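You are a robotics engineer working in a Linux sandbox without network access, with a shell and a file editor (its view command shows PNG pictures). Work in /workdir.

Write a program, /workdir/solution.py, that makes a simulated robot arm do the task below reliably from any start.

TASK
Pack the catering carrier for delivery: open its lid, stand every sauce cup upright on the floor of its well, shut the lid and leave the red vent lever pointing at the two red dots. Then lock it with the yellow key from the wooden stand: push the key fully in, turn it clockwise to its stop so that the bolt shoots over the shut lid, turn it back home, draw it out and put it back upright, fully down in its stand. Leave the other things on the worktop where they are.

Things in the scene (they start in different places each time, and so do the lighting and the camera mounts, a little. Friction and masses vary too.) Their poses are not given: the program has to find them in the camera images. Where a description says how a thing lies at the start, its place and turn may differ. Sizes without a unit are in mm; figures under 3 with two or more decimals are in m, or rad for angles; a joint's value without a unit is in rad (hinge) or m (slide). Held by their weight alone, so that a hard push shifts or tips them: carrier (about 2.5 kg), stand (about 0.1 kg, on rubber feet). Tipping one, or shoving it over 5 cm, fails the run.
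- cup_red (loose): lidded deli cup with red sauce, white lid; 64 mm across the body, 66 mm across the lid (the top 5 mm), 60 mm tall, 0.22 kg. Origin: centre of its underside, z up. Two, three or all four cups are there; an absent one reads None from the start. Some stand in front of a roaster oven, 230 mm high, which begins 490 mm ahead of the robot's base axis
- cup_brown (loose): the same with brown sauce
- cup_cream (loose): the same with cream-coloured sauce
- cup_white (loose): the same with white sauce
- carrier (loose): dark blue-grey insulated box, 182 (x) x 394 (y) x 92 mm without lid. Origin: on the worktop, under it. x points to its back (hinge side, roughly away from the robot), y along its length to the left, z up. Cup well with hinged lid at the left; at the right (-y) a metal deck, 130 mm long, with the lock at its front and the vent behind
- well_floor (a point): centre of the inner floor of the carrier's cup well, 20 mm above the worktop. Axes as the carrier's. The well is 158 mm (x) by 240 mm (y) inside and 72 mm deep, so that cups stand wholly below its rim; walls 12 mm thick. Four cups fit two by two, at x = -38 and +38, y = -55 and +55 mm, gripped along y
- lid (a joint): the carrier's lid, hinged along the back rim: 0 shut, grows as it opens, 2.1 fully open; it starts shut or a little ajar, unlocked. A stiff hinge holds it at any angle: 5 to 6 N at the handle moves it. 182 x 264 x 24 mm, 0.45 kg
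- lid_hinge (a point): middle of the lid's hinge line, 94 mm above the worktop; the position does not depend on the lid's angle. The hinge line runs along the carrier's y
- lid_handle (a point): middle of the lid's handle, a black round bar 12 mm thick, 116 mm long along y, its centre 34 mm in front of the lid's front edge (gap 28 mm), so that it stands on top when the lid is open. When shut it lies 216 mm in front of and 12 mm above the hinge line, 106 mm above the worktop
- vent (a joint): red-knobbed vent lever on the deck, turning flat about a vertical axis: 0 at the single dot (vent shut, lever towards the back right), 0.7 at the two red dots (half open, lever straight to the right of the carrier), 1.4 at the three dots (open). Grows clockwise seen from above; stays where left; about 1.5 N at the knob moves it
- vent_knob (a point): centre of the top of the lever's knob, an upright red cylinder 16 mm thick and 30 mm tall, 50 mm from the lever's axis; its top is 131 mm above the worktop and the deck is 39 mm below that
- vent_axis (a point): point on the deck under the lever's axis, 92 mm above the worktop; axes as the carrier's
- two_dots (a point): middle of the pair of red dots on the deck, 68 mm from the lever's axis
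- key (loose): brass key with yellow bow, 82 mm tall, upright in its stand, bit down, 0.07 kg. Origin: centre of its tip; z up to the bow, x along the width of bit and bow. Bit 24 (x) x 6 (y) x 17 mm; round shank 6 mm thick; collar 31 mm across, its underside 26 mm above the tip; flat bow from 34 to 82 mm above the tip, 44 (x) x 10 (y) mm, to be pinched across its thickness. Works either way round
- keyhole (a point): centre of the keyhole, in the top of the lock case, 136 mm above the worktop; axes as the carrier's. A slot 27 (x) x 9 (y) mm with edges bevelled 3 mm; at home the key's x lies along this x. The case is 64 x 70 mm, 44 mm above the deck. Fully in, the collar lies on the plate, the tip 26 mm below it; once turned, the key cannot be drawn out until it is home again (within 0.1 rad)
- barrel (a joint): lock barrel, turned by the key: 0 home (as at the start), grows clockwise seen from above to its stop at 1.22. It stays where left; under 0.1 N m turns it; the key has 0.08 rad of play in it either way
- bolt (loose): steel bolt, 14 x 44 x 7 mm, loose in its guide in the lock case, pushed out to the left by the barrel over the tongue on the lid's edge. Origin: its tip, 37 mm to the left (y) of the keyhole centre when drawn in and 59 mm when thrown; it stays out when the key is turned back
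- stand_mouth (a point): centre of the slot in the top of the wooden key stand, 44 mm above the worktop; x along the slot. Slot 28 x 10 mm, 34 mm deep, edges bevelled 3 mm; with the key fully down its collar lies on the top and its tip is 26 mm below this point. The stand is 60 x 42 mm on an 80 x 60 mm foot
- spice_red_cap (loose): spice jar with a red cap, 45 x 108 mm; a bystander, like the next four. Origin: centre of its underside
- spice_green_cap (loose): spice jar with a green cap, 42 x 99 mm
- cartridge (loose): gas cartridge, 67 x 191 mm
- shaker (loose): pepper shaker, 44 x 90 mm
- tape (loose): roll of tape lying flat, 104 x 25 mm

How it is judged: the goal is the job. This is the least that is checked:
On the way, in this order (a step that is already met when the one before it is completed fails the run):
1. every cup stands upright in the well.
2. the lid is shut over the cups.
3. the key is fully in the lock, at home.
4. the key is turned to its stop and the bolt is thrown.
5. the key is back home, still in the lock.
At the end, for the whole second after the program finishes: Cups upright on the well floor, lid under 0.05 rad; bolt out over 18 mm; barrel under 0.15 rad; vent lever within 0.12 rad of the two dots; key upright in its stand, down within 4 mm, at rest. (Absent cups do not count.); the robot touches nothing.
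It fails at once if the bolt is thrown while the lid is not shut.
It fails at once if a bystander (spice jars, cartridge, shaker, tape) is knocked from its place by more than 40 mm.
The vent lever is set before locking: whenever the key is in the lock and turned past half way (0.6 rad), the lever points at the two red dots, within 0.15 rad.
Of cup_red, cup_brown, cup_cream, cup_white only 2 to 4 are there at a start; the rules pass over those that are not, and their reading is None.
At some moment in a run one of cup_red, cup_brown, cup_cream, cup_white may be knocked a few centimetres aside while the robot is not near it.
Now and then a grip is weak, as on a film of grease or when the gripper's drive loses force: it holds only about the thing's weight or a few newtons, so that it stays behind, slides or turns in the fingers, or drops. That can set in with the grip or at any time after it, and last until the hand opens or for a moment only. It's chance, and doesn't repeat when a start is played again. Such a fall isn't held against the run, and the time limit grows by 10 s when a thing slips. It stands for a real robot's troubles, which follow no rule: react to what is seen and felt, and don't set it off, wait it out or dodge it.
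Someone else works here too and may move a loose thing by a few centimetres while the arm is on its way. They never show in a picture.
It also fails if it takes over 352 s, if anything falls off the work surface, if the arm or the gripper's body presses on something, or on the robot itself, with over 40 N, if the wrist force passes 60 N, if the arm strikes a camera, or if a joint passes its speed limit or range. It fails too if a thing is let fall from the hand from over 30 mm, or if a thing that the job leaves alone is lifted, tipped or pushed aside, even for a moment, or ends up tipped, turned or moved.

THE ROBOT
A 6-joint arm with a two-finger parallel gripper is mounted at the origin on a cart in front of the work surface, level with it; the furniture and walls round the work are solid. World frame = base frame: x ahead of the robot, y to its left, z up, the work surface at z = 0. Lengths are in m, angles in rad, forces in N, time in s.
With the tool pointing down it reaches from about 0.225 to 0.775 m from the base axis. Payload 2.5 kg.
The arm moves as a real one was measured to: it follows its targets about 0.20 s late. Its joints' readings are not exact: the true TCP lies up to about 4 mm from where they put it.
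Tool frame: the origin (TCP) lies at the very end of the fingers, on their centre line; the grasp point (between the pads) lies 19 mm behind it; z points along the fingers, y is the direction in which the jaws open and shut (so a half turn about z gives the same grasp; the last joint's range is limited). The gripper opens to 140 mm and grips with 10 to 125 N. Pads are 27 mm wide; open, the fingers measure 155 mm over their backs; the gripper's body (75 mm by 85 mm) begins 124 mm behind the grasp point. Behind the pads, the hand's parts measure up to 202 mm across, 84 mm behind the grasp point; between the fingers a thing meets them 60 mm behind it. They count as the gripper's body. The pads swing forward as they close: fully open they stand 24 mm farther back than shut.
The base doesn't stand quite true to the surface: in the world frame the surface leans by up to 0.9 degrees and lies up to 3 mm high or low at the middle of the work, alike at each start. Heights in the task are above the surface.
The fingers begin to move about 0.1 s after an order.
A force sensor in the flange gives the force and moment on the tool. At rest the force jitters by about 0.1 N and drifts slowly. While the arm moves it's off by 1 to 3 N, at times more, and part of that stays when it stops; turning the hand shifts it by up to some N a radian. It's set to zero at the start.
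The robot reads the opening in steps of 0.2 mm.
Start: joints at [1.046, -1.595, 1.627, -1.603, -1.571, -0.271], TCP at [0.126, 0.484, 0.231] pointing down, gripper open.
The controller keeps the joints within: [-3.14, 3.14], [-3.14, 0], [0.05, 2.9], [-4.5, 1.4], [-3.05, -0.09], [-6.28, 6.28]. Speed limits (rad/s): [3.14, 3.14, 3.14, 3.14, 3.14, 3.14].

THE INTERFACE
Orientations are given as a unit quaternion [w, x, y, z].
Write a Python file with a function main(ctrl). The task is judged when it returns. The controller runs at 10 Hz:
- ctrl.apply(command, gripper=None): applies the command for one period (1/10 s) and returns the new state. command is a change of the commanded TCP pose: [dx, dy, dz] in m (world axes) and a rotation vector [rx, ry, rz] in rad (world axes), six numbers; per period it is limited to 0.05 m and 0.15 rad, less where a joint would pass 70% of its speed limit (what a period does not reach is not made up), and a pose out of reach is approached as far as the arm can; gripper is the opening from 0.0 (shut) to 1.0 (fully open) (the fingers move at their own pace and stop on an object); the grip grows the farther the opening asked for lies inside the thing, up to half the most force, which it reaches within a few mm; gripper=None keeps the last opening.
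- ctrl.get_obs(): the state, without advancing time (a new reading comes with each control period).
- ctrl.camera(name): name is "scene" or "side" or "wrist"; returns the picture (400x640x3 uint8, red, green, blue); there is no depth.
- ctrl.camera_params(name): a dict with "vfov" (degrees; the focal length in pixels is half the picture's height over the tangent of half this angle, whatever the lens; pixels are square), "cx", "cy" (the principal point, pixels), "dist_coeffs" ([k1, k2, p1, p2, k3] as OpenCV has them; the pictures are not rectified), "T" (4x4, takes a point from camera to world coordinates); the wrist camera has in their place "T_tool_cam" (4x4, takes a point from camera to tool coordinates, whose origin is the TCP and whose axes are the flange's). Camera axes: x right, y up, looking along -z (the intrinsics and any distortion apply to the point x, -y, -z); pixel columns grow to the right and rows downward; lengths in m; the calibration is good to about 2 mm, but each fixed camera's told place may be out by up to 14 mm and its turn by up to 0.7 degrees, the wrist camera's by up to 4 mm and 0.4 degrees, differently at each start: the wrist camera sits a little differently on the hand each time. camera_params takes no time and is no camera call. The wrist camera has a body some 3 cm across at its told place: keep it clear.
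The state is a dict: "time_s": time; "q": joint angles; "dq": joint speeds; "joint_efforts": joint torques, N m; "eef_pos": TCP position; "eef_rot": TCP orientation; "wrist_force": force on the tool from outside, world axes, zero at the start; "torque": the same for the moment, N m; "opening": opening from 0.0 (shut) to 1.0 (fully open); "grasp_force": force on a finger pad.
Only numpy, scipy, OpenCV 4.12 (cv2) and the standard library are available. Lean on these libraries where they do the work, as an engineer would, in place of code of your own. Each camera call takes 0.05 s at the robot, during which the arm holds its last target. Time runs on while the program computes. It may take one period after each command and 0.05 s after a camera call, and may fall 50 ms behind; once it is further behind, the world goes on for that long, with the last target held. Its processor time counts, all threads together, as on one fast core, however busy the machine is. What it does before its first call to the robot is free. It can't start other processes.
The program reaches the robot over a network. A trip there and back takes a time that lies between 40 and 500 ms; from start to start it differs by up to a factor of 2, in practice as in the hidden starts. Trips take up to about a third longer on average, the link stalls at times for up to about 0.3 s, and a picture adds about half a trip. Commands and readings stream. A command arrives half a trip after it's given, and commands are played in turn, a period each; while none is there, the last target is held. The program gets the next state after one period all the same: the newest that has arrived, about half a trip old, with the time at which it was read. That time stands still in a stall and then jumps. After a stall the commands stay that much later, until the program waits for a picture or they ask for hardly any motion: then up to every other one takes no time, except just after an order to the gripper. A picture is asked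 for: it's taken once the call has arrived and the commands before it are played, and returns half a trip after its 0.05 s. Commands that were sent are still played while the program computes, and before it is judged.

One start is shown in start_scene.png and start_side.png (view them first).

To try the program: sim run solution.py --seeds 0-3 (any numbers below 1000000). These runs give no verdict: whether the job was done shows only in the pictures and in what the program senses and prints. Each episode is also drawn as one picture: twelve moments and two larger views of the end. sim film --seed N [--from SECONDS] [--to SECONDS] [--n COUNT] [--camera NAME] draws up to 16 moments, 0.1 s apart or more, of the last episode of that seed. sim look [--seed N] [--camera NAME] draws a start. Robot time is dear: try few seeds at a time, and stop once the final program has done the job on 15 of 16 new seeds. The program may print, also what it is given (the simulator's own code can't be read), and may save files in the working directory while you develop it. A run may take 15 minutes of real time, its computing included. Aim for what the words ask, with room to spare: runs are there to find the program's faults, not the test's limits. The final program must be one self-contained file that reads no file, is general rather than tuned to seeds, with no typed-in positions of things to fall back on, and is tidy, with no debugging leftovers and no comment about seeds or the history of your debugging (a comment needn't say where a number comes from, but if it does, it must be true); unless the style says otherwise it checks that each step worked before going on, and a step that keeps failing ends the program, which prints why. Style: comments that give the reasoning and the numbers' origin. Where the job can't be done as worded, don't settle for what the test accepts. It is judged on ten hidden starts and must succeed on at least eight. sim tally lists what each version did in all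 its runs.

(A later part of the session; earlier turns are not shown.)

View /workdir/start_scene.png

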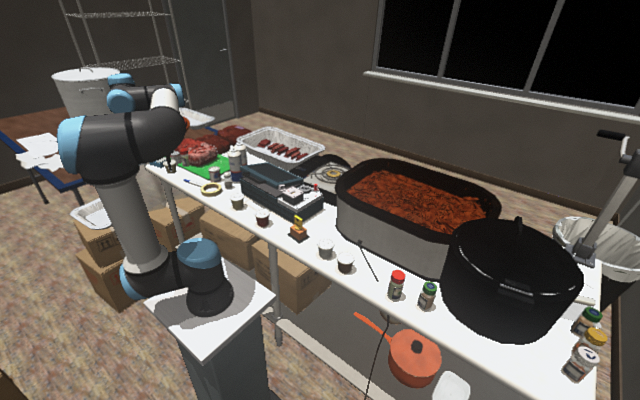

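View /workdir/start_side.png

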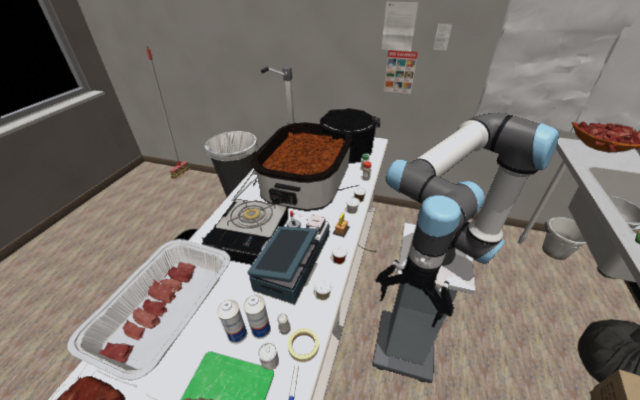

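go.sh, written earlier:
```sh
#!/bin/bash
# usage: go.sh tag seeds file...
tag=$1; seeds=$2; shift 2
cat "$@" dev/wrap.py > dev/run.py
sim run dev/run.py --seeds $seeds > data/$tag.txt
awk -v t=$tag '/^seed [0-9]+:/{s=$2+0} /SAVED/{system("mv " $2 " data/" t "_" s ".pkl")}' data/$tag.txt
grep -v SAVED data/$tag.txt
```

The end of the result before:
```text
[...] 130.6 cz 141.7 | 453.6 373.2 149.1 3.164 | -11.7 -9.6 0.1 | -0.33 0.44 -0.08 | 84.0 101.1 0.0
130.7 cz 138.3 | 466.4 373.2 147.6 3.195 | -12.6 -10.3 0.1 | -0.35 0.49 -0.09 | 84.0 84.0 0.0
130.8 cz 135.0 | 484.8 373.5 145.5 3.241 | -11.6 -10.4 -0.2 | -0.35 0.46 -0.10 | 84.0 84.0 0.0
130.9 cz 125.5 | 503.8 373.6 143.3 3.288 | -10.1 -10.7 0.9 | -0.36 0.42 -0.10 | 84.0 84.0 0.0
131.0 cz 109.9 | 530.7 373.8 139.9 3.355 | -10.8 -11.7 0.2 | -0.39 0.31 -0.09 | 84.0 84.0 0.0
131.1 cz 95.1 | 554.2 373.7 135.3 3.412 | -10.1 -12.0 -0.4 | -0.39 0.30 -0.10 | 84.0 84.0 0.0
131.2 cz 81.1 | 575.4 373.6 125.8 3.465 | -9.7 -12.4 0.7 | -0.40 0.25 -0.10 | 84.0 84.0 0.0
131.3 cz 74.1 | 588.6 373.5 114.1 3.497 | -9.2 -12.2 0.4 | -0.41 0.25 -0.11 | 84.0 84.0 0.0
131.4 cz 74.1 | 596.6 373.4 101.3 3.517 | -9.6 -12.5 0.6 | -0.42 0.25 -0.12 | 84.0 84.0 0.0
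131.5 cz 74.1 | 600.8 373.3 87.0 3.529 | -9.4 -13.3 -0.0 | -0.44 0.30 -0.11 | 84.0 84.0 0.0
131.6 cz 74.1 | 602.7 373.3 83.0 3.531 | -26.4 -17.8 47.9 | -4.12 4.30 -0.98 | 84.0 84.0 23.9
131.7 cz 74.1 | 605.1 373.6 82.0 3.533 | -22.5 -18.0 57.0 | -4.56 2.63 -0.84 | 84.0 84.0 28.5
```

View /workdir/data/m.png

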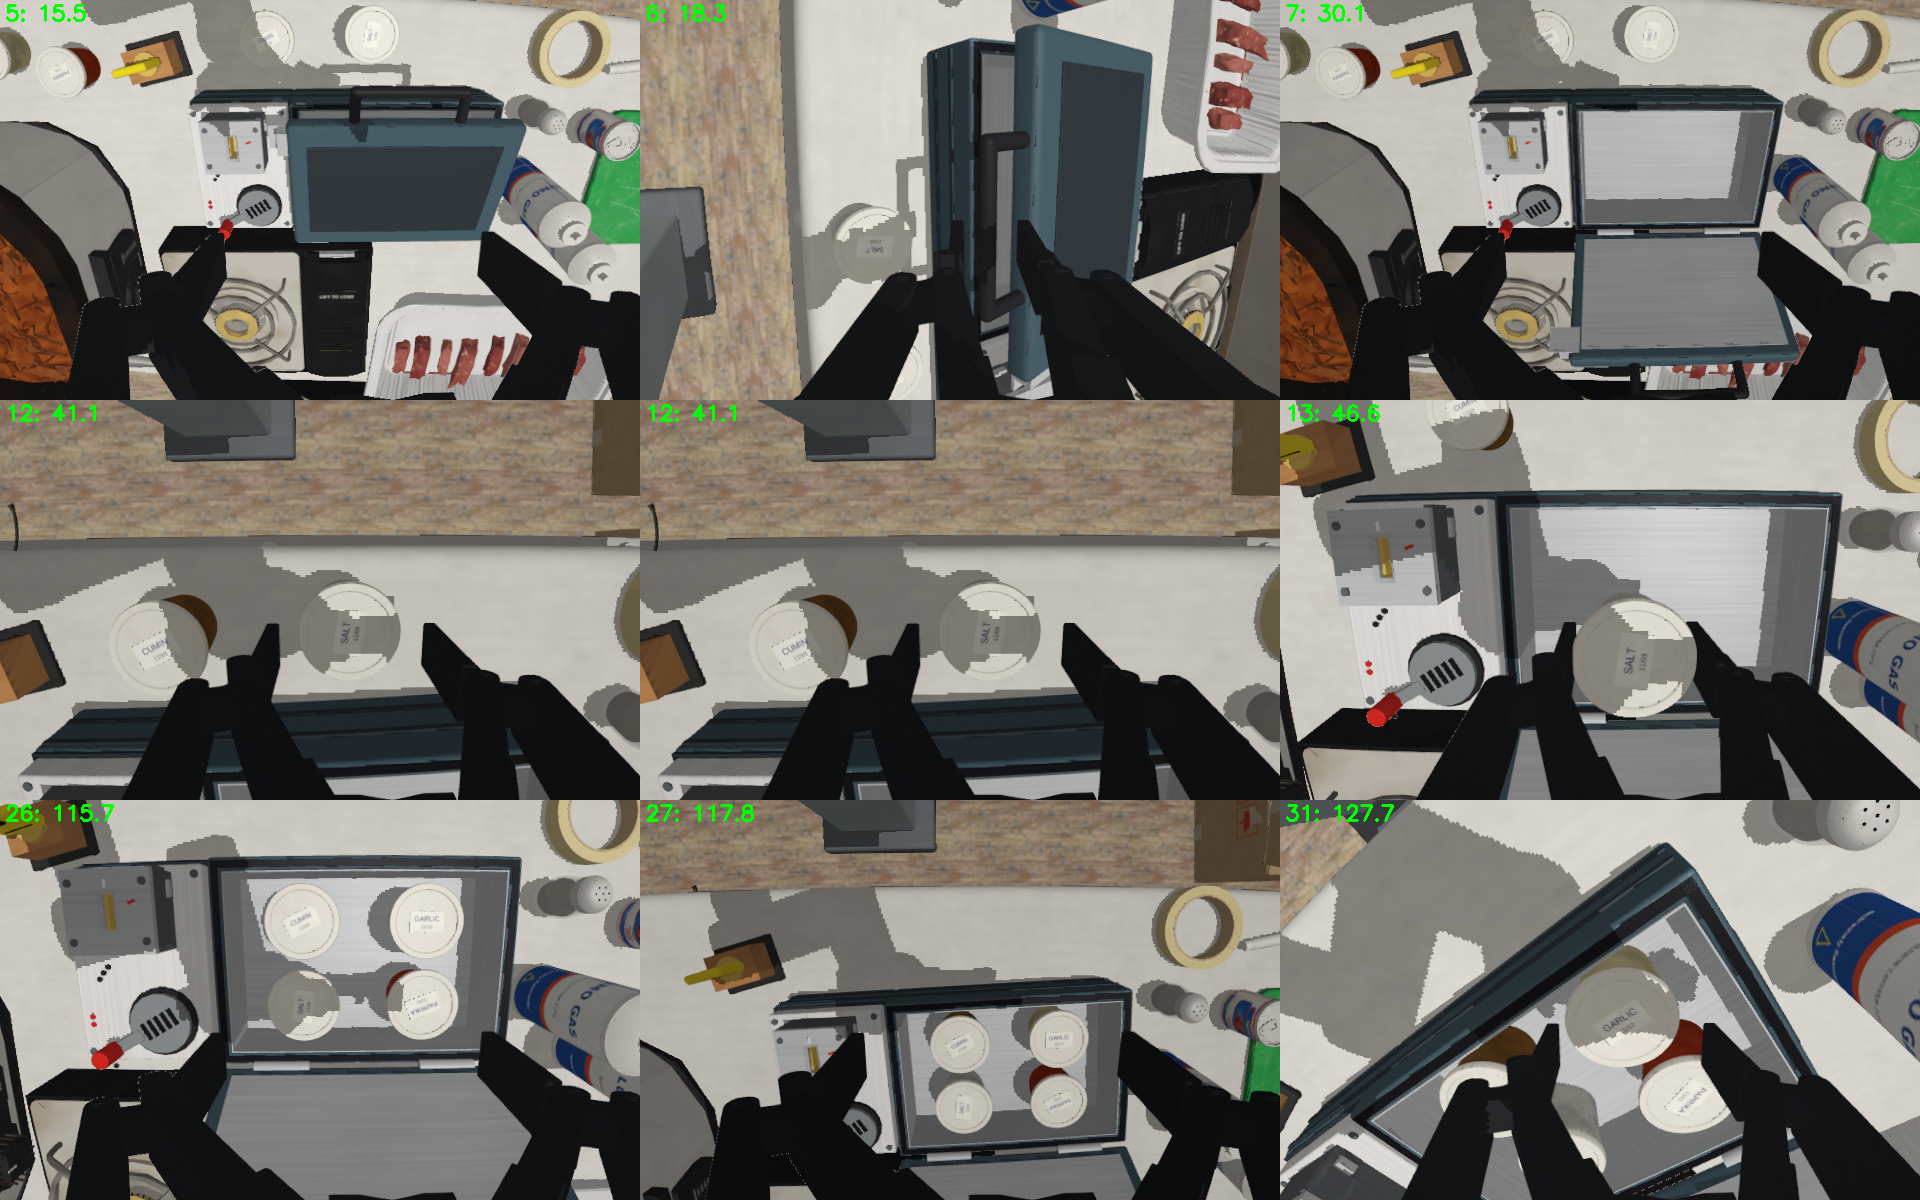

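```bash
cd /workdir; cat > dev/nocups.py <<'E'

def _run(self):
    self.find_carrier(); self.survey(); self.set_lid(0.0, 0.02); self.set_vent(); self.lock(); self.say("done")
Job.run = _run
E
dev/go.sh b 11 solution.py dev/nocups.py; python3 -c "
import pickle;print([round(s[2]['time_s'],1) for s in pickle.load(open('data/b_11.pkl','rb'))['shots']])"
```

```text
seed 11: ran (94.88 s, 0.97 s of it while the program computed)
  peaks (forces smoothed over 0.04 s; joint_speed as a share of its limit): {'wrist_N': 9.94, 'joint_speed': 0.48}; upsets: ['cup_white knocked at 24.0 s']
  printed:
    DBG calib [  2.    0.4  -0.5   2.    7.8  -1.5  -4.8  -1.9  -3.5   1.4  -4.6 -12.7
       1.1] 0.13197826606197116
      12.7 s  carrier found, camera calibrated
    DBG stand [433.9 -94.5   1.3] 1.581 0.7917479276657104 0.90625
    DBG cup [ 424.7 -205.8    0. ] 0.71 False
    DBG cup [388.9 249.1   0. ] 0.72 False
    DBG cup [398.7 378.7   0. ] 0.7 False
    DBG carrier moved [-0.2  0.3 -0. ] 0.0004
    DBG lid 0.06499999999999995 0.62674844 0.5238369
    DBG grip 0.011 0.011343 9.118752256035805
    DBG grip 0.009999999999999998 0.010746 19.349080324172974
    DBG carrier moved [0.5 0.  0. ] -0.0022
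    DBG lid -2.7755575615628914e-17 0.6343327 0.5378768
      34.0 s  lid at -0.00 rad
    DBG carrier moved [ 0.2 -0.3  0. ] -0.0005
    DBG vent 0.07753525883068926 0.6375
    DBG grip 0.015 0.015323000000000002 8.207261860370636
    DBG carrier moved [-0.1 -0.  -0. ] 0.0005
    DBG vent 0.6928520203690656 0.6375
      45.3 s  vent at 0.69 rad
    DBG stand [433.7 -94.4   1.3] 1.581 0.9439049959182739 0.96875
    DBG key [ 0.3  0.4 33.1] 0.825
    DBG grip 0.009000000000000001 0.009552000000000001 16.31537765264511
    DBG grip 0.008 0.009751000000000001 12.09910199046135
    DBG grip 0.007 0.009751000000000001 12.083265334367752
    DBG grip 0.006 0.009751000000000001 12.083574682474136
    DBG carrier moved [-0.1  0.1 -0. ] -0.0002
    DBG inserted False [-0.14622524  0.06131298 -2.87703849] [-0.47495375  0.18768525  2.08491711 -0.02607338 -0.14895993  0.00341862]
      65.5 s  key in
      70.7 s  turned 1.3900000000000001
    DBG stand [433.9 -94.5   1.3] 1.588 0.9282190799713135 0.9875
    DBG inserted False [-0.11175291 -0.07687243 -2.93191778] [-0.68171593 -0.04706583  1.88923654 -0.1483806   0.09105226 -0.03039023]
    DBG key [-0.4 -0.4 22.3] 0.8
      93.5 s  done
seed 11 drawn, picture: /workdir/pics/film_11_11.png
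1 run
[3.3, 5.7, 8.2, 10.0, 12.7, 15.8, 18.0, 21.2, 23.0, 25.8, 34.0, 36.6, 45.3, 47.3, 49.0, 53.4, 57.6, 59.2, 75.8, 80.4, 83.0, 85.0, 93.5]
```

```bash
cd /workdir; python3 dev/show.py b_11 36:94; python3 dev/lg.py b_11 50.5 54.5 2; python3 dev/lg.py b_11 60 78 2;  python3 dev/lg.py b_11 86 93 3
```

View /workdir/data/m.png

```text
50.5 cz 60.2 | 432.9 -99.5 73.7 1.603 | 1.1 1.8 1.1 | 0.58 0.04 -0.01 | 30.0 30.0 0.0
50.7 cz 60.2 | 432.9 -99.4 65.2 1.607 | 0.2 1.1 0.7 | 0.59 0.03 -0.01 | 30.0 30.0 0.0
51.0 cz 60.2 | 432.8 -99.4 60.9 1.610 | 0.5 1.6 0.7 | 0.58 0.04 -0.00 | 30.0 30.0 0.0
51.1 cz 60.2 | 432.8 -99.4 60.3 1.610 | 0.3 1.4 0.6 | 0.57 0.03 -0.00 | 9.0 30.0 0.0
51.3 cz 60.2 | 432.9 -99.4 60.2 1.610 | 0.3 1.7 1.0 | 0.57 0.04 -0.01 | 9.0 24.1 0.0
51.5 cz 60.2 | 432.9 -99.4 60.3 1.610 | 0.3 1.6 1.6 | 0.55 0.06 -0.02 | 9.0 9.6 16.3
51.8 cz 60.2 | 432.9 -99.4 60.2 1.610 | 0.3 1.7 1.4 | 0.55 0.04 -0.01 | 8.0 9.6 16.3
52.0 cz 60.2 | 432.9 -99.4 60.2 1.610 | 0.4 1.2 1.1 | 0.54 -0.02 0.01 | 8.0 9.8 12.4
52.1 cz 60.2 | 432.9 -99.4 60.2 1.610 | 0.4 1.7 1.0 | 0.56 -0.01 0.01 | 7.0 9.8 12.1
52.3 cz 60.2 | 432.9 -99.4 60.2 1.610 | 0.7 1.6 1.4 | 0.55 -0.01 -0.01 | 7.0 9.8 12.1
52.5 cz 60.2 | 432.9 -99.4 60.2 1.610 | 0.5 1.4 1.2 | 0.55 -0.01 -0.00 | 7.0 9.8 12.1
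52.7 cz 60.2 | 432.9 -99.4 60.3 1.610 | 0.6 1.5 1.3 | 0.54 -0.02 0.01 | 6.0 9.8 12.1
53.0 cz 60.2 | 432.9 -99.4 60.2 1.610 | 0.5 1.5 1.2 | 0.54 -0.00 0.01 | 6.0 9.8 12.1
53.1 cz 60.2 | 432.9 -99.4 60.2 1.610 | 0.6 1.5 1.2 | 0.54 -0.00 0.01 | 5.0 9.8 12.1
53.6 cz 66.0 | 432.9 -99.4 60.2 1.610 | 0.6 1.6 1.1 | 0.56 -0.00 0.01 | 5.0 9.8 12.1
53.8 cz 73.8 | 432.8 -99.3 61.5 1.610 | 0.4 1.6 0.1 | 0.63 0.05 0.00 | 5.0 9.8 12.0
54.0 cz 81.6 | 432.7 -99.4 62.5 1.610 | 0.4 1.8 -0.4 | 0.65 0.04 -0.00 | 5.0 9.8 12.0
54.2 cz 89.4 | 432.8 -99.4 68.1 1.610 | 0.6 1.7 -0.5 | 0.63 0.04 -0.02 | 5.0 9.8 12.0
54.4 cz 95.2 | 432.8 -99.4 75.0 1.610 | 0.2 2.0 -0.2 | 0.63 0.03 0.00 | 5.0 9.8 12.0
60.1 cz 183.8 | 496.5 35.3 187.2 3.067 | 0.9 2.7 0.0 | 0.04 0.66 -0.03 | 5.0 9.8 12.0
60.4 cz 181.8 | 496.5 35.3 185.0 3.067 | 1.1 2.5 0.5 | 0.05 0.65 -0.03 | 5.0 9.8 12.0
60.5 cz 179.8 | 496.5 35.3 183.3 3.067 | 1.3 2.7 0.2 | 0.05 0.65 -0.04 | 5.0 9.8 12.0
60.8 cz 177.8 | 496.5 35.3 181.0 3.067 | 1.2 2.7 0.1 | 0.05 0.65 -0.03 | 5.0 9.8 12.0
61.0 cz 175.8 | 496.5 35.2 179.0 3.067 | 1.2 2.9 0.0 | 0.04 0.66 -0.04 | 5.0 9.8 12.0
61.2 cz 173.8 | 496.6 35.2 177.0 3.067 | 1.0 2.4 0.4 | 0.04 0.65 -0.04 | 5.0 9.8 12.0
61.4 cz 171.8 | 496.6 35.2 174.9 3.067 | 1.2 2.5 0.3 | 0.05 0.66 -0.03 | 5.0 9.8 12.0
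61.6 cz 171.3 | 496.6 35.2 173.0 3.067 | 1.1 2.8 0.1 | 0.06 0.65 -0.03 | 5.0 9.8 12.0
61.8 cz 171.3 | 496.6 35.2 171.5 3.067 | 0.9 2.8 0.4 | 0.04 0.66 -0.04 | 5.0 9.8 12.0
62.0 cz 168.3 | 496.6 35.2 171.2 3.067 | 1.1 2.5 0.6 | 0.05 0.65 -0.03 | 5.0 9.8 12.0
62.2 cz 164.3 | 496.7 35.2 170.1 3.067 | 1.0 2.9 0.4 | 0.04 0.66 -0.03 | 5.0 9.8 12.0
62.4 cz 160.3 | 496.7 35.2 166.9 3.067 | 1.1 3.0 0.2 | 0.04 0.65 -0.04 | 5.0 9.8 12.0
62.6 cz 156.3 | 496.7 35.2 162.8 3.067 | 1.4 2.7 0.3 | 0.05 0.65 -0.02 | 5.0 9.8 12.0
62.8 cz 155.3 | 496.8 35.1 159.2 3.067 | 1.5 2.7 0.0 | 0.05 0.65 -0.03 | 5.0 9.8 12.0
63.0 cz 155.3 | 496.8 35.1 156.0 3.067 | 1.2 2.7 0.1 | 0.04 0.65 -0.03 | 5.0 9.8 12.0
63.2 cz 155.1 | 496.8 35.1 155.3 3.067 | 1.0 2.4 -0.1 | 0.06 0.65 -0.02 | 5.0 9.8 12.0
63.4 cz 154.3 | 496.8 35.1 155.1 3.067 | 1.1 2.6 -0.0 | 0.05 0.65 -0.04 | 5.0 9.8 12.0
63.6 cz 153.6 | 496.8 35.1 154.7 3.067 | 1.1 2.5 0.2 | 0.05 0.65 -0.03 | 5.0 9.8 12.0
63.6 cz 152.8 | 496.8 35.1 154.6 3.067 | 1.1 2.8 0.0 | 0.05 0.65 -0.04 | 5.0 9.8 12.0
63.9 cz 152.1 | 496.8 35.1 153.6 3.067 | 1.3 2.4 0.3 | 0.05 0.66 -0.03 | 5.0 9.8 12.0
64.2 cz 151.3 | 496.8 35.1 153.0 3.067 | 1.0 2.4 0.1 | 0.05 0.65 -0.03 | 5.0 9.8 12.0
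64.4 cz 150.6 | 496.8 35.1 152.2 3.067 | 1.4 2.4 0.5 | 0.04 0.66 -0.03 | 5.0 9.8 12.0
64.6 cz 149.8 | 497.0 35.1 151.7 3.067 | 1.0 2.7 2.1 | 0.05 0.55 -0.04 | 5.0 9.8 12.3
64.8 cz 149.3 | 497.0 35.1 151.0 3.067 | 1.0 2.7 2.1 | 0.04 0.51 -0.03 | 5.0 9.8 12.6
65.0 cz 149.3 | 497.0 35.1 150.2 3.067 | 0.6 2.7 2.0 | 0.03 0.51 -0.04 | 5.0 9.8 12.9
65.2 cz 149.3 | 497.0 35.1 149.6 3.067 | 1.0 2.5 2.3 | 0.02 0.51 -0.03 | 5.0 9.8 13.1
65.4 cz 149.3 | 497.1 35.1 149.4 3.067 | 0.8 2.6 2.4 | 0.03 0.51 -0.03 | 5.0 9.8 13.2
65.5 cz 149.3 | 497.1 35.0 149.4 3.067 | 0.7 2.6 2.3 | 0.02 0.51 -0.03 | 5.0 9.8 12.1
65.7 cz 149.3 | 497.1 35.1 149.4 3.067 | 1.0 2.6 2.3 | 0.03 0.51 -0.02 | 5.0 9.8 12.1
66.0 cz 149.3 | 497.0 35.0 149.4 3.055 | 1.2 2.6 1.7 | 0.01 0.46 -0.04 | 5.0 9.8 12.1
66.2 cz 149.3 | 497.0 34.6 149.3 3.000 | 1.3 2.7 2.0 | 0.02 0.46 -0.03 | 5.0 9.8 12.1
66.4 cz 149.3 | 496.8 34.0 149.2 2.884 | 1.4 1.7 1.2 | 0.00 0.49 -0.02 | 5.0 9.8 12.0
66.6 cz 149.3 | 496.5 33.4 149.1 2.767 | 1.2 1.6 1.1 | 0.08 0.53 -0.00 | 5.0 9.8 12.0
66.8 cz 149.3 | 496.2 32.8 149.1 2.642 | 1.2 1.8 0.4 | 0.16 0.52 -0.01 | 5.0 9.8 11.9
67.0 cz 149.3 | 495.8 32.2 149.1 2.518 | 1.0 2.0 0.8 | 0.26 0.52 -0.00 | 5.0 9.8 11.9
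67.2 cz 149.3 | 495.3 31.7 149.0 2.393 | 1.2 1.4 0.0 | 0.34 0.51 0.00 | 5.0 9.8 11.8
67.4 cz 149.3 | 494.8 31.2 149.0 2.263 | 1.0 1.4 -0.3 | 0.41 0.51 -0.00 | 5.0 9.8 11.8
67.5 cz 149.2 | 494.3 30.8 149.0 2.154 | 0.4 1.3 -0.1 | 0.45 0.50 -0.01 | 5.0 9.8 11.8
67.8 cz 149.2 | 493.7 30.5 149.0 2.021 | 0.2 0.7 0.2 | 0.49 0.48 -0.02 | 5.0 9.8 11.8
68.0 cz 149.2 | 493.2 30.2 149.0 1.928 | 0.7 1.4 -0.4 | 0.51 0.48 -0.05 | 5.0 9.8 11.8
68.2 cz 149.2 | 493.0 30.2 149.1 1.891 | 0.2 1.7 0.4 | 0.50 0.50 -0.06 | 5.0 9.8 11.9
68.4 cz 149.2 | 493.0 30.1 149.2 1.884 | 0.6 1.7 0.5 | 0.52 0.38 -0.03 | 5.0 9.8 11.9
68.6 cz 149.2 | 493.0 30.1 149.1 1.883 | 0.6 1.6 0.4 | 0.52 0.37 -0.03 | 5.0 9.8 11.8
68.8 cz 149.2 | 493.0 30.1 149.1 1.883 | 0.4 1.7 0.3 | 0.52 0.37 -0.03 | 5.0 9.8 11.8
69.0 cz 149.2 | 492.9 30.1 149.1 1.877 | 0.4 1.5 0.1 | 0.52 0.43 -0.04 | 5.0 9.8 11.8
69.2 cz 149.2 | 492.8 30.1 149.1 1.858 | 0.1 1.1 0.2 | 0.53 0.44 -0.04 | 5.0 9.8 11.8
69.4 cz 149.2 | 492.7 30.1 149.1 1.840 | -0.1 1.1 0.1 | 0.53 0.44 -0.05 | 5.0 9.8 11.8
69.6 cz 149.2 | 492.6 30.1 149.0 1.819 | 0.3 1.3 0.1 | 0.54 0.43 -0.05 | 5.0 9.8 11.8
69.8 cz 149.2 | 492.5 30.0 149.1 1.799 | 0.2 0.9 -0.1 | 0.54 0.42 -0.04 | 5.0 9.8 11.8
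70.0 cz 149.2 | 492.4 30.0 149.1 1.779 | 0.0 0.8 0.2 | 0.54 0.41 -0.03 | 5.0 9.8 11.8
70.2 cz 149.2 | 492.3 30.0 149.0 1.758 | -0.1 1.1 -0.2 | 0.55 0.39 -0.03 | 5.0 9.8 11.8
70.4 cz 149.2 | 492.2 30.0 149.1 1.739 | -0.1 1.5 0.3 | 0.56 0.40 0.04 | 5.0 9.8 11.9
70.6 cz 149.2 | 492.1 30.0 149.1 1.719 | -0.1 1.5 0.4 | 0.57 0.35 0.22 | 5.0 9.8 14.2
70.8 cz 149.2 | 492.0 30.0 149.1 1.699 | 0.7 1.3 0.2 | 0.62 0.05 0.33 | 5.0 10.1 12.6
71.0 cz 149.2 | 492.1 30.0 149.2 1.681 | 1.4 1.6 0.3 | 0.67 -0.17 0.39 | 5.0 10.5 12.1
71.2 cz 149.2 | 492.2 29.9 149.2 1.695 | 0.8 1.7 0.5 | 0.59 -0.11 0.27 | 5.0 10.5 8.1
71.4 cz 149.2 | 492.3 30.0 149.1 1.755 | -0.7 1.2 0.7 | 0.44 0.46 -0.08 | 5.0 9.8 11.7
71.6 cz 149.3 | 492.9 30.2 149.1 1.852 | 0.8 1.5 0.6 | 0.61 0.19 -0.01 | 5.0 9.8 11.7
71.8 cz 149.3 | 493.4 30.3 149.2 1.961 | -0.2 0.6 1.7 | 0.32 0.59 -0.19 | 5.0 9.8 11.8
72.0 cz 149.3 | 494.0 30.6 149.2 2.077 | -0.1 1.5 1.6 | 0.29 0.60 -0.18 | 5.0 9.8 11.9
72.2 cz 149.3 | 494.5 30.8 149.2 2.178 | 0.1 1.0 2.0 | 0.27 0.62 -0.17 | 5.0 9.8 11.9
72.4 cz 149.3 | 495.0 31.2 149.3 2.286 | -0.2 1.7 1.8 | 0.21 0.62 -0.16 | 5.0 9.8 11.9
72.6 cz 149.3 | 495.4 31.5 149.3 2.380 | 0.3 1.3 2.4 | 0.16 0.61 -0.17 | 5.0 9.8 12.0
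72.8 cz 149.3 | 495.7 31.9 149.3 2.462 | 0.6 1.6 1.9 | 0.13 0.61 -0.17 | 5.0 9.8 12.0
73.0 cz 149.3 | 496.0 32.2 149.3 2.544 | 0.0 1.5 2.2 | 0.07 0.61 -0.15 | 5.0 9.8 12.0
73.2 cz 149.3 | 496.3 32.7 149.3 2.635 | 0.5 1.5 2.2 | 0.04 0.60 -0.16 | 5.0 9.8 12.0
73.4 cz 149.3 | 496.5 33.2 149.3 2.728 | 0.9 1.4 1.9 | 0.02 0.57 -0.14 | 5.0 9.8 12.0
73.6 cz 149.3 | 496.7 33.6 149.3 2.817 | 0.4 1.5 1.9 | -0.03 0.58 -0.14 | 5.0 9.8 12.0
73.8 cz 149.3 | 496.8 34.0 149.2 2.899 | 0.7 2.2 2.4 | -0.10 0.58 -0.14 | 5.0 9.8 12.0
74.0 cz 149.3 | 496.9 34.5 149.3 2.979 | 0.5 1.9 2.1 | -0.14 0.63 -0.15 | 5.0 9.8 12.0
74.2 cz 149.3 | 497.0 35.0 149.3 3.073 | 0.7 1.5 2.0 | -0.16 0.61 -0.14 | 5.0 9.8 12.0
74.4 cz 149.3 | 497.0 35.3 149.3 3.127 | 0.7 1.6 1.5 | -0.18 0.61 -0.12 | 5.0 9.8 12.0
74.6 cz 149.3 | 497.0 35.4 149.3 3.145 | 0.8 1.8 1.5 | -0.25 0.55 -0.14 | 5.0 9.8 12.0
74.8 cz 149.3 | 497.1 35.4 149.4 3.147 | 0.6 1.8 1.6 | -0.26 0.54 -0.14 | 5.0 9.8 12.0
75.0 cz 149.3 | 497.0 35.3 149.3 3.133 | 1.0 2.4 1.5 | -0.12 0.50 -0.06 | 5.0 9.8 12.0
75.2 cz 149.3 | 497.0 35.2 149.3 3.103 | 1.4 2.6 1.3 | -0.01 0.49 -0.03 | 5.0 9.8 12.0
75.4 cz 149.3 | 497.0 35.1 149.3 3.073 | 1.4 2.4 1.3 | 0.01 0.49 -0.02 | 5.0 9.8 12.0
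75.9 cz 149.3 | 497.0 35.1 149.3 3.067 | 1.3 2.4 1.4 | 0.05 0.49 -0.02 | 5.0 9.8 12.0
76.1 cz 150.2 | 497.0 35.0 149.3 3.067 | 1.4 2.5 1.6 | 0.05 0.49 -0.03 | 5.0 9.8 12.0
76.2 cz 154.1 | 497.0 35.0 149.3 3.067 | 1.2 2.3 0.9 | 0.02 0.56 -0.03 | 5.0 9.8 11.9
76.5 cz 158.0 | 496.9 35.1 151.4 3.067 | 1.1 2.6 0.0 | 0.05 0.66 -0.03 | 5.0 9.8 11.8
76.7 cz 161.9 | 496.9 35.1 154.7 3.067 | 1.4 2.4 -0.2 | 0.04 0.65 -0.03 | 5.0 9.8 11.8
76.9 cz 165.8 | 496.9 35.1 158.5 3.067 | 1.2 2.7 -0.4 | 0.04 0.65 -0.03 | 5.0 9.8 11.8
77.1 cz 169.7 | 496.9 35.1 162.4 3.067 | 1.2 2.3 -0.4 | 0.04 0.65 -0.02 | 5.0 9.8 11.8
77.3 cz 173.6 | 496.9 35.1 166.5 3.067 | 1.5 2.2 -0.3 | 0.04 0.64 -0.02 | 5.0 9.8 11.8
77.5 cz 177.5 | 496.9 35.1 170.2 3.067 | 0.8 2.5 -0.1 | 0.05 0.65 -0.03 | 5.0 9.8 11.8
77.7 cz 181.3 | 496.9 35.1 174.1 3.067 | 1.2 2.6 -0.5 | 0.04 0.65 -0.03 | 5.0 9.8 11.8
77.9 cz 184.3 | 496.9 35.1 178.0 3.067 | 1.2 2.7 -0.0 | 0.05 0.65 -0.03 | 5.0 9.8 11.8
86.0 cz 90.7 | 432.8 -99.6 94.1 1.584 | 0.8 2.0 0.4 | 0.66 0.03 -0.01 | 5.0 9.8 11.8
86.3 cz 87.7 | 432.8 -99.6 91.0 1.584 | 0.4 1.6 0.4 | 0.65 0.02 -0.01 | 5.0 9.8 11.8
86.6 cz 84.7 | 432.9 -99.6 88.1 1.584 | 0.4 1.7 0.0 | 0.65 0.03 -0.01 | 5.0 9.8 11.8
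86.9 cz 81.7 | 432.9 -99.6 85.0 1.584 | 0.7 1.4 0.5 | 0.65 0.03 -0.01 | 5.0 9.8 11.8
87.2 cz 79.2 | 433.0 -99.7 82.0 1.584 | 0.5 1.5 0.4 | 0.64 0.02 0.01 | 5.0 9.8 11.8
87.5 cz 79.2 | 433.0 -99.7 79.6 1.584 | 0.3 1.3 0.3 | 0.65 0.02 -0.00 | 5.0 9.8 11.8
87.8 cz 76.5 | 433.0 -99.7 79.1 1.584 | 0.3 1.3 0.4 | 0.64 0.04 -0.01 | 5.0 9.8 11.8
88.2 cz 71.2 | 433.0 -99.7 76.8 1.584 | 0.1 1.5 0.3 | 0.64 0.02 -0.00 | 5.0 9.8 11.8
88.4 cz 65.9 | 433.1 -99.7 72.0 1.584 | 0.2 1.4 0.2 | 0.65 0.02 -0.01 | 5.0 9.8 11.8
88.7 cz 63.2 | 433.2 -99.8 66.7 1.584 | 0.5 1.3 0.1 | 0.65 0.03 -0.01 | 5.0 9.8 11.8
89.0 cz 63.2 | 433.2 -99.8 63.4 1.584 | 0.6 1.4 0.6 | 0.65 0.02 -0.01 | 5.0 9.8 11.8
89.3 cz 62.2 | 433.2 -99.8 63.1 1.584 | 0.6 1.4 0.2 | 0.64 0.03 -0.00 | 5.0 9.8 11.8
89.6 cz 61.0 | 433.2 -99.7 62.3 1.584 | 0.3 1.5 0.3 | 0.65 0.03 -0.00 | 5.0 9.8 11.8
89.9 cz 59.8 | 433.2 -99.8 61.1 1.584 | 0.3 1.4 0.3 | 0.65 0.02 0.00 | 5.0 9.8 11.8
90.2 cz 58.6 | 433.2 -99.8 59.9 1.584 | 0.5 1.5 0.1 | 0.65 0.03 -0.01 | 5.0 9.8 11.8
90.5 cz 57.4 | 433.2 -99.8 58.7 1.584 | 0.4 1.5 0.2 | 0.64 0.03 -0.00 | 5.0 9.8 11.8
90.8 cz 57.2 | 433.3 -99.9 57.6 1.584 | 0.1 1.8 2.3 | 0.49 0.09 -0.03 | 5.0 9.8 12.1
91.1 cz 57.2 | 433.4 -99.9 57.3 1.584 | -0.1 1.7 2.2 | 0.48 0.11 -0.03 | 5.0 9.8 12.2
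91.4 cz 57.2 | 433.4 -99.9 57.3 1.584 | -0.1 1.9 2.3 | 0.48 0.10 -0.04 | 30.0 9.8 12.2
91.7 cz 57.2 | 433.3 -99.9 57.2 1.584 | 0.5 1.6 1.2 | 0.57 0.03 0.00 | 30.0 30.0 0.0
92.0 cz 72.2 | 433.3 -99.8 57.6 1.584 | -0.0 1.4 0.4 | 0.58 0.01 -0.00 | 30.0 30.0 0.0
92.3 cz 102.2 | 433.3 -99.8 69.5 1.584 | -0.1 1.7 0.4 | 0.59 0.02 0.00 | 30.0 30.0 0.0
92.6 cz 117.2 | 433.5 -99.9 96.7 1.584 | 0.4 1.2 1.0 | 0.57 0.01 -0.01 | 30.0 30.0 0.0
92.9 cz 117.2 | 433.5 -99.9 114.7 1.584 | 0.2 1.7 0.5 | 0.56 0.03 -0.01 | 30.0 30.0 0.0
```

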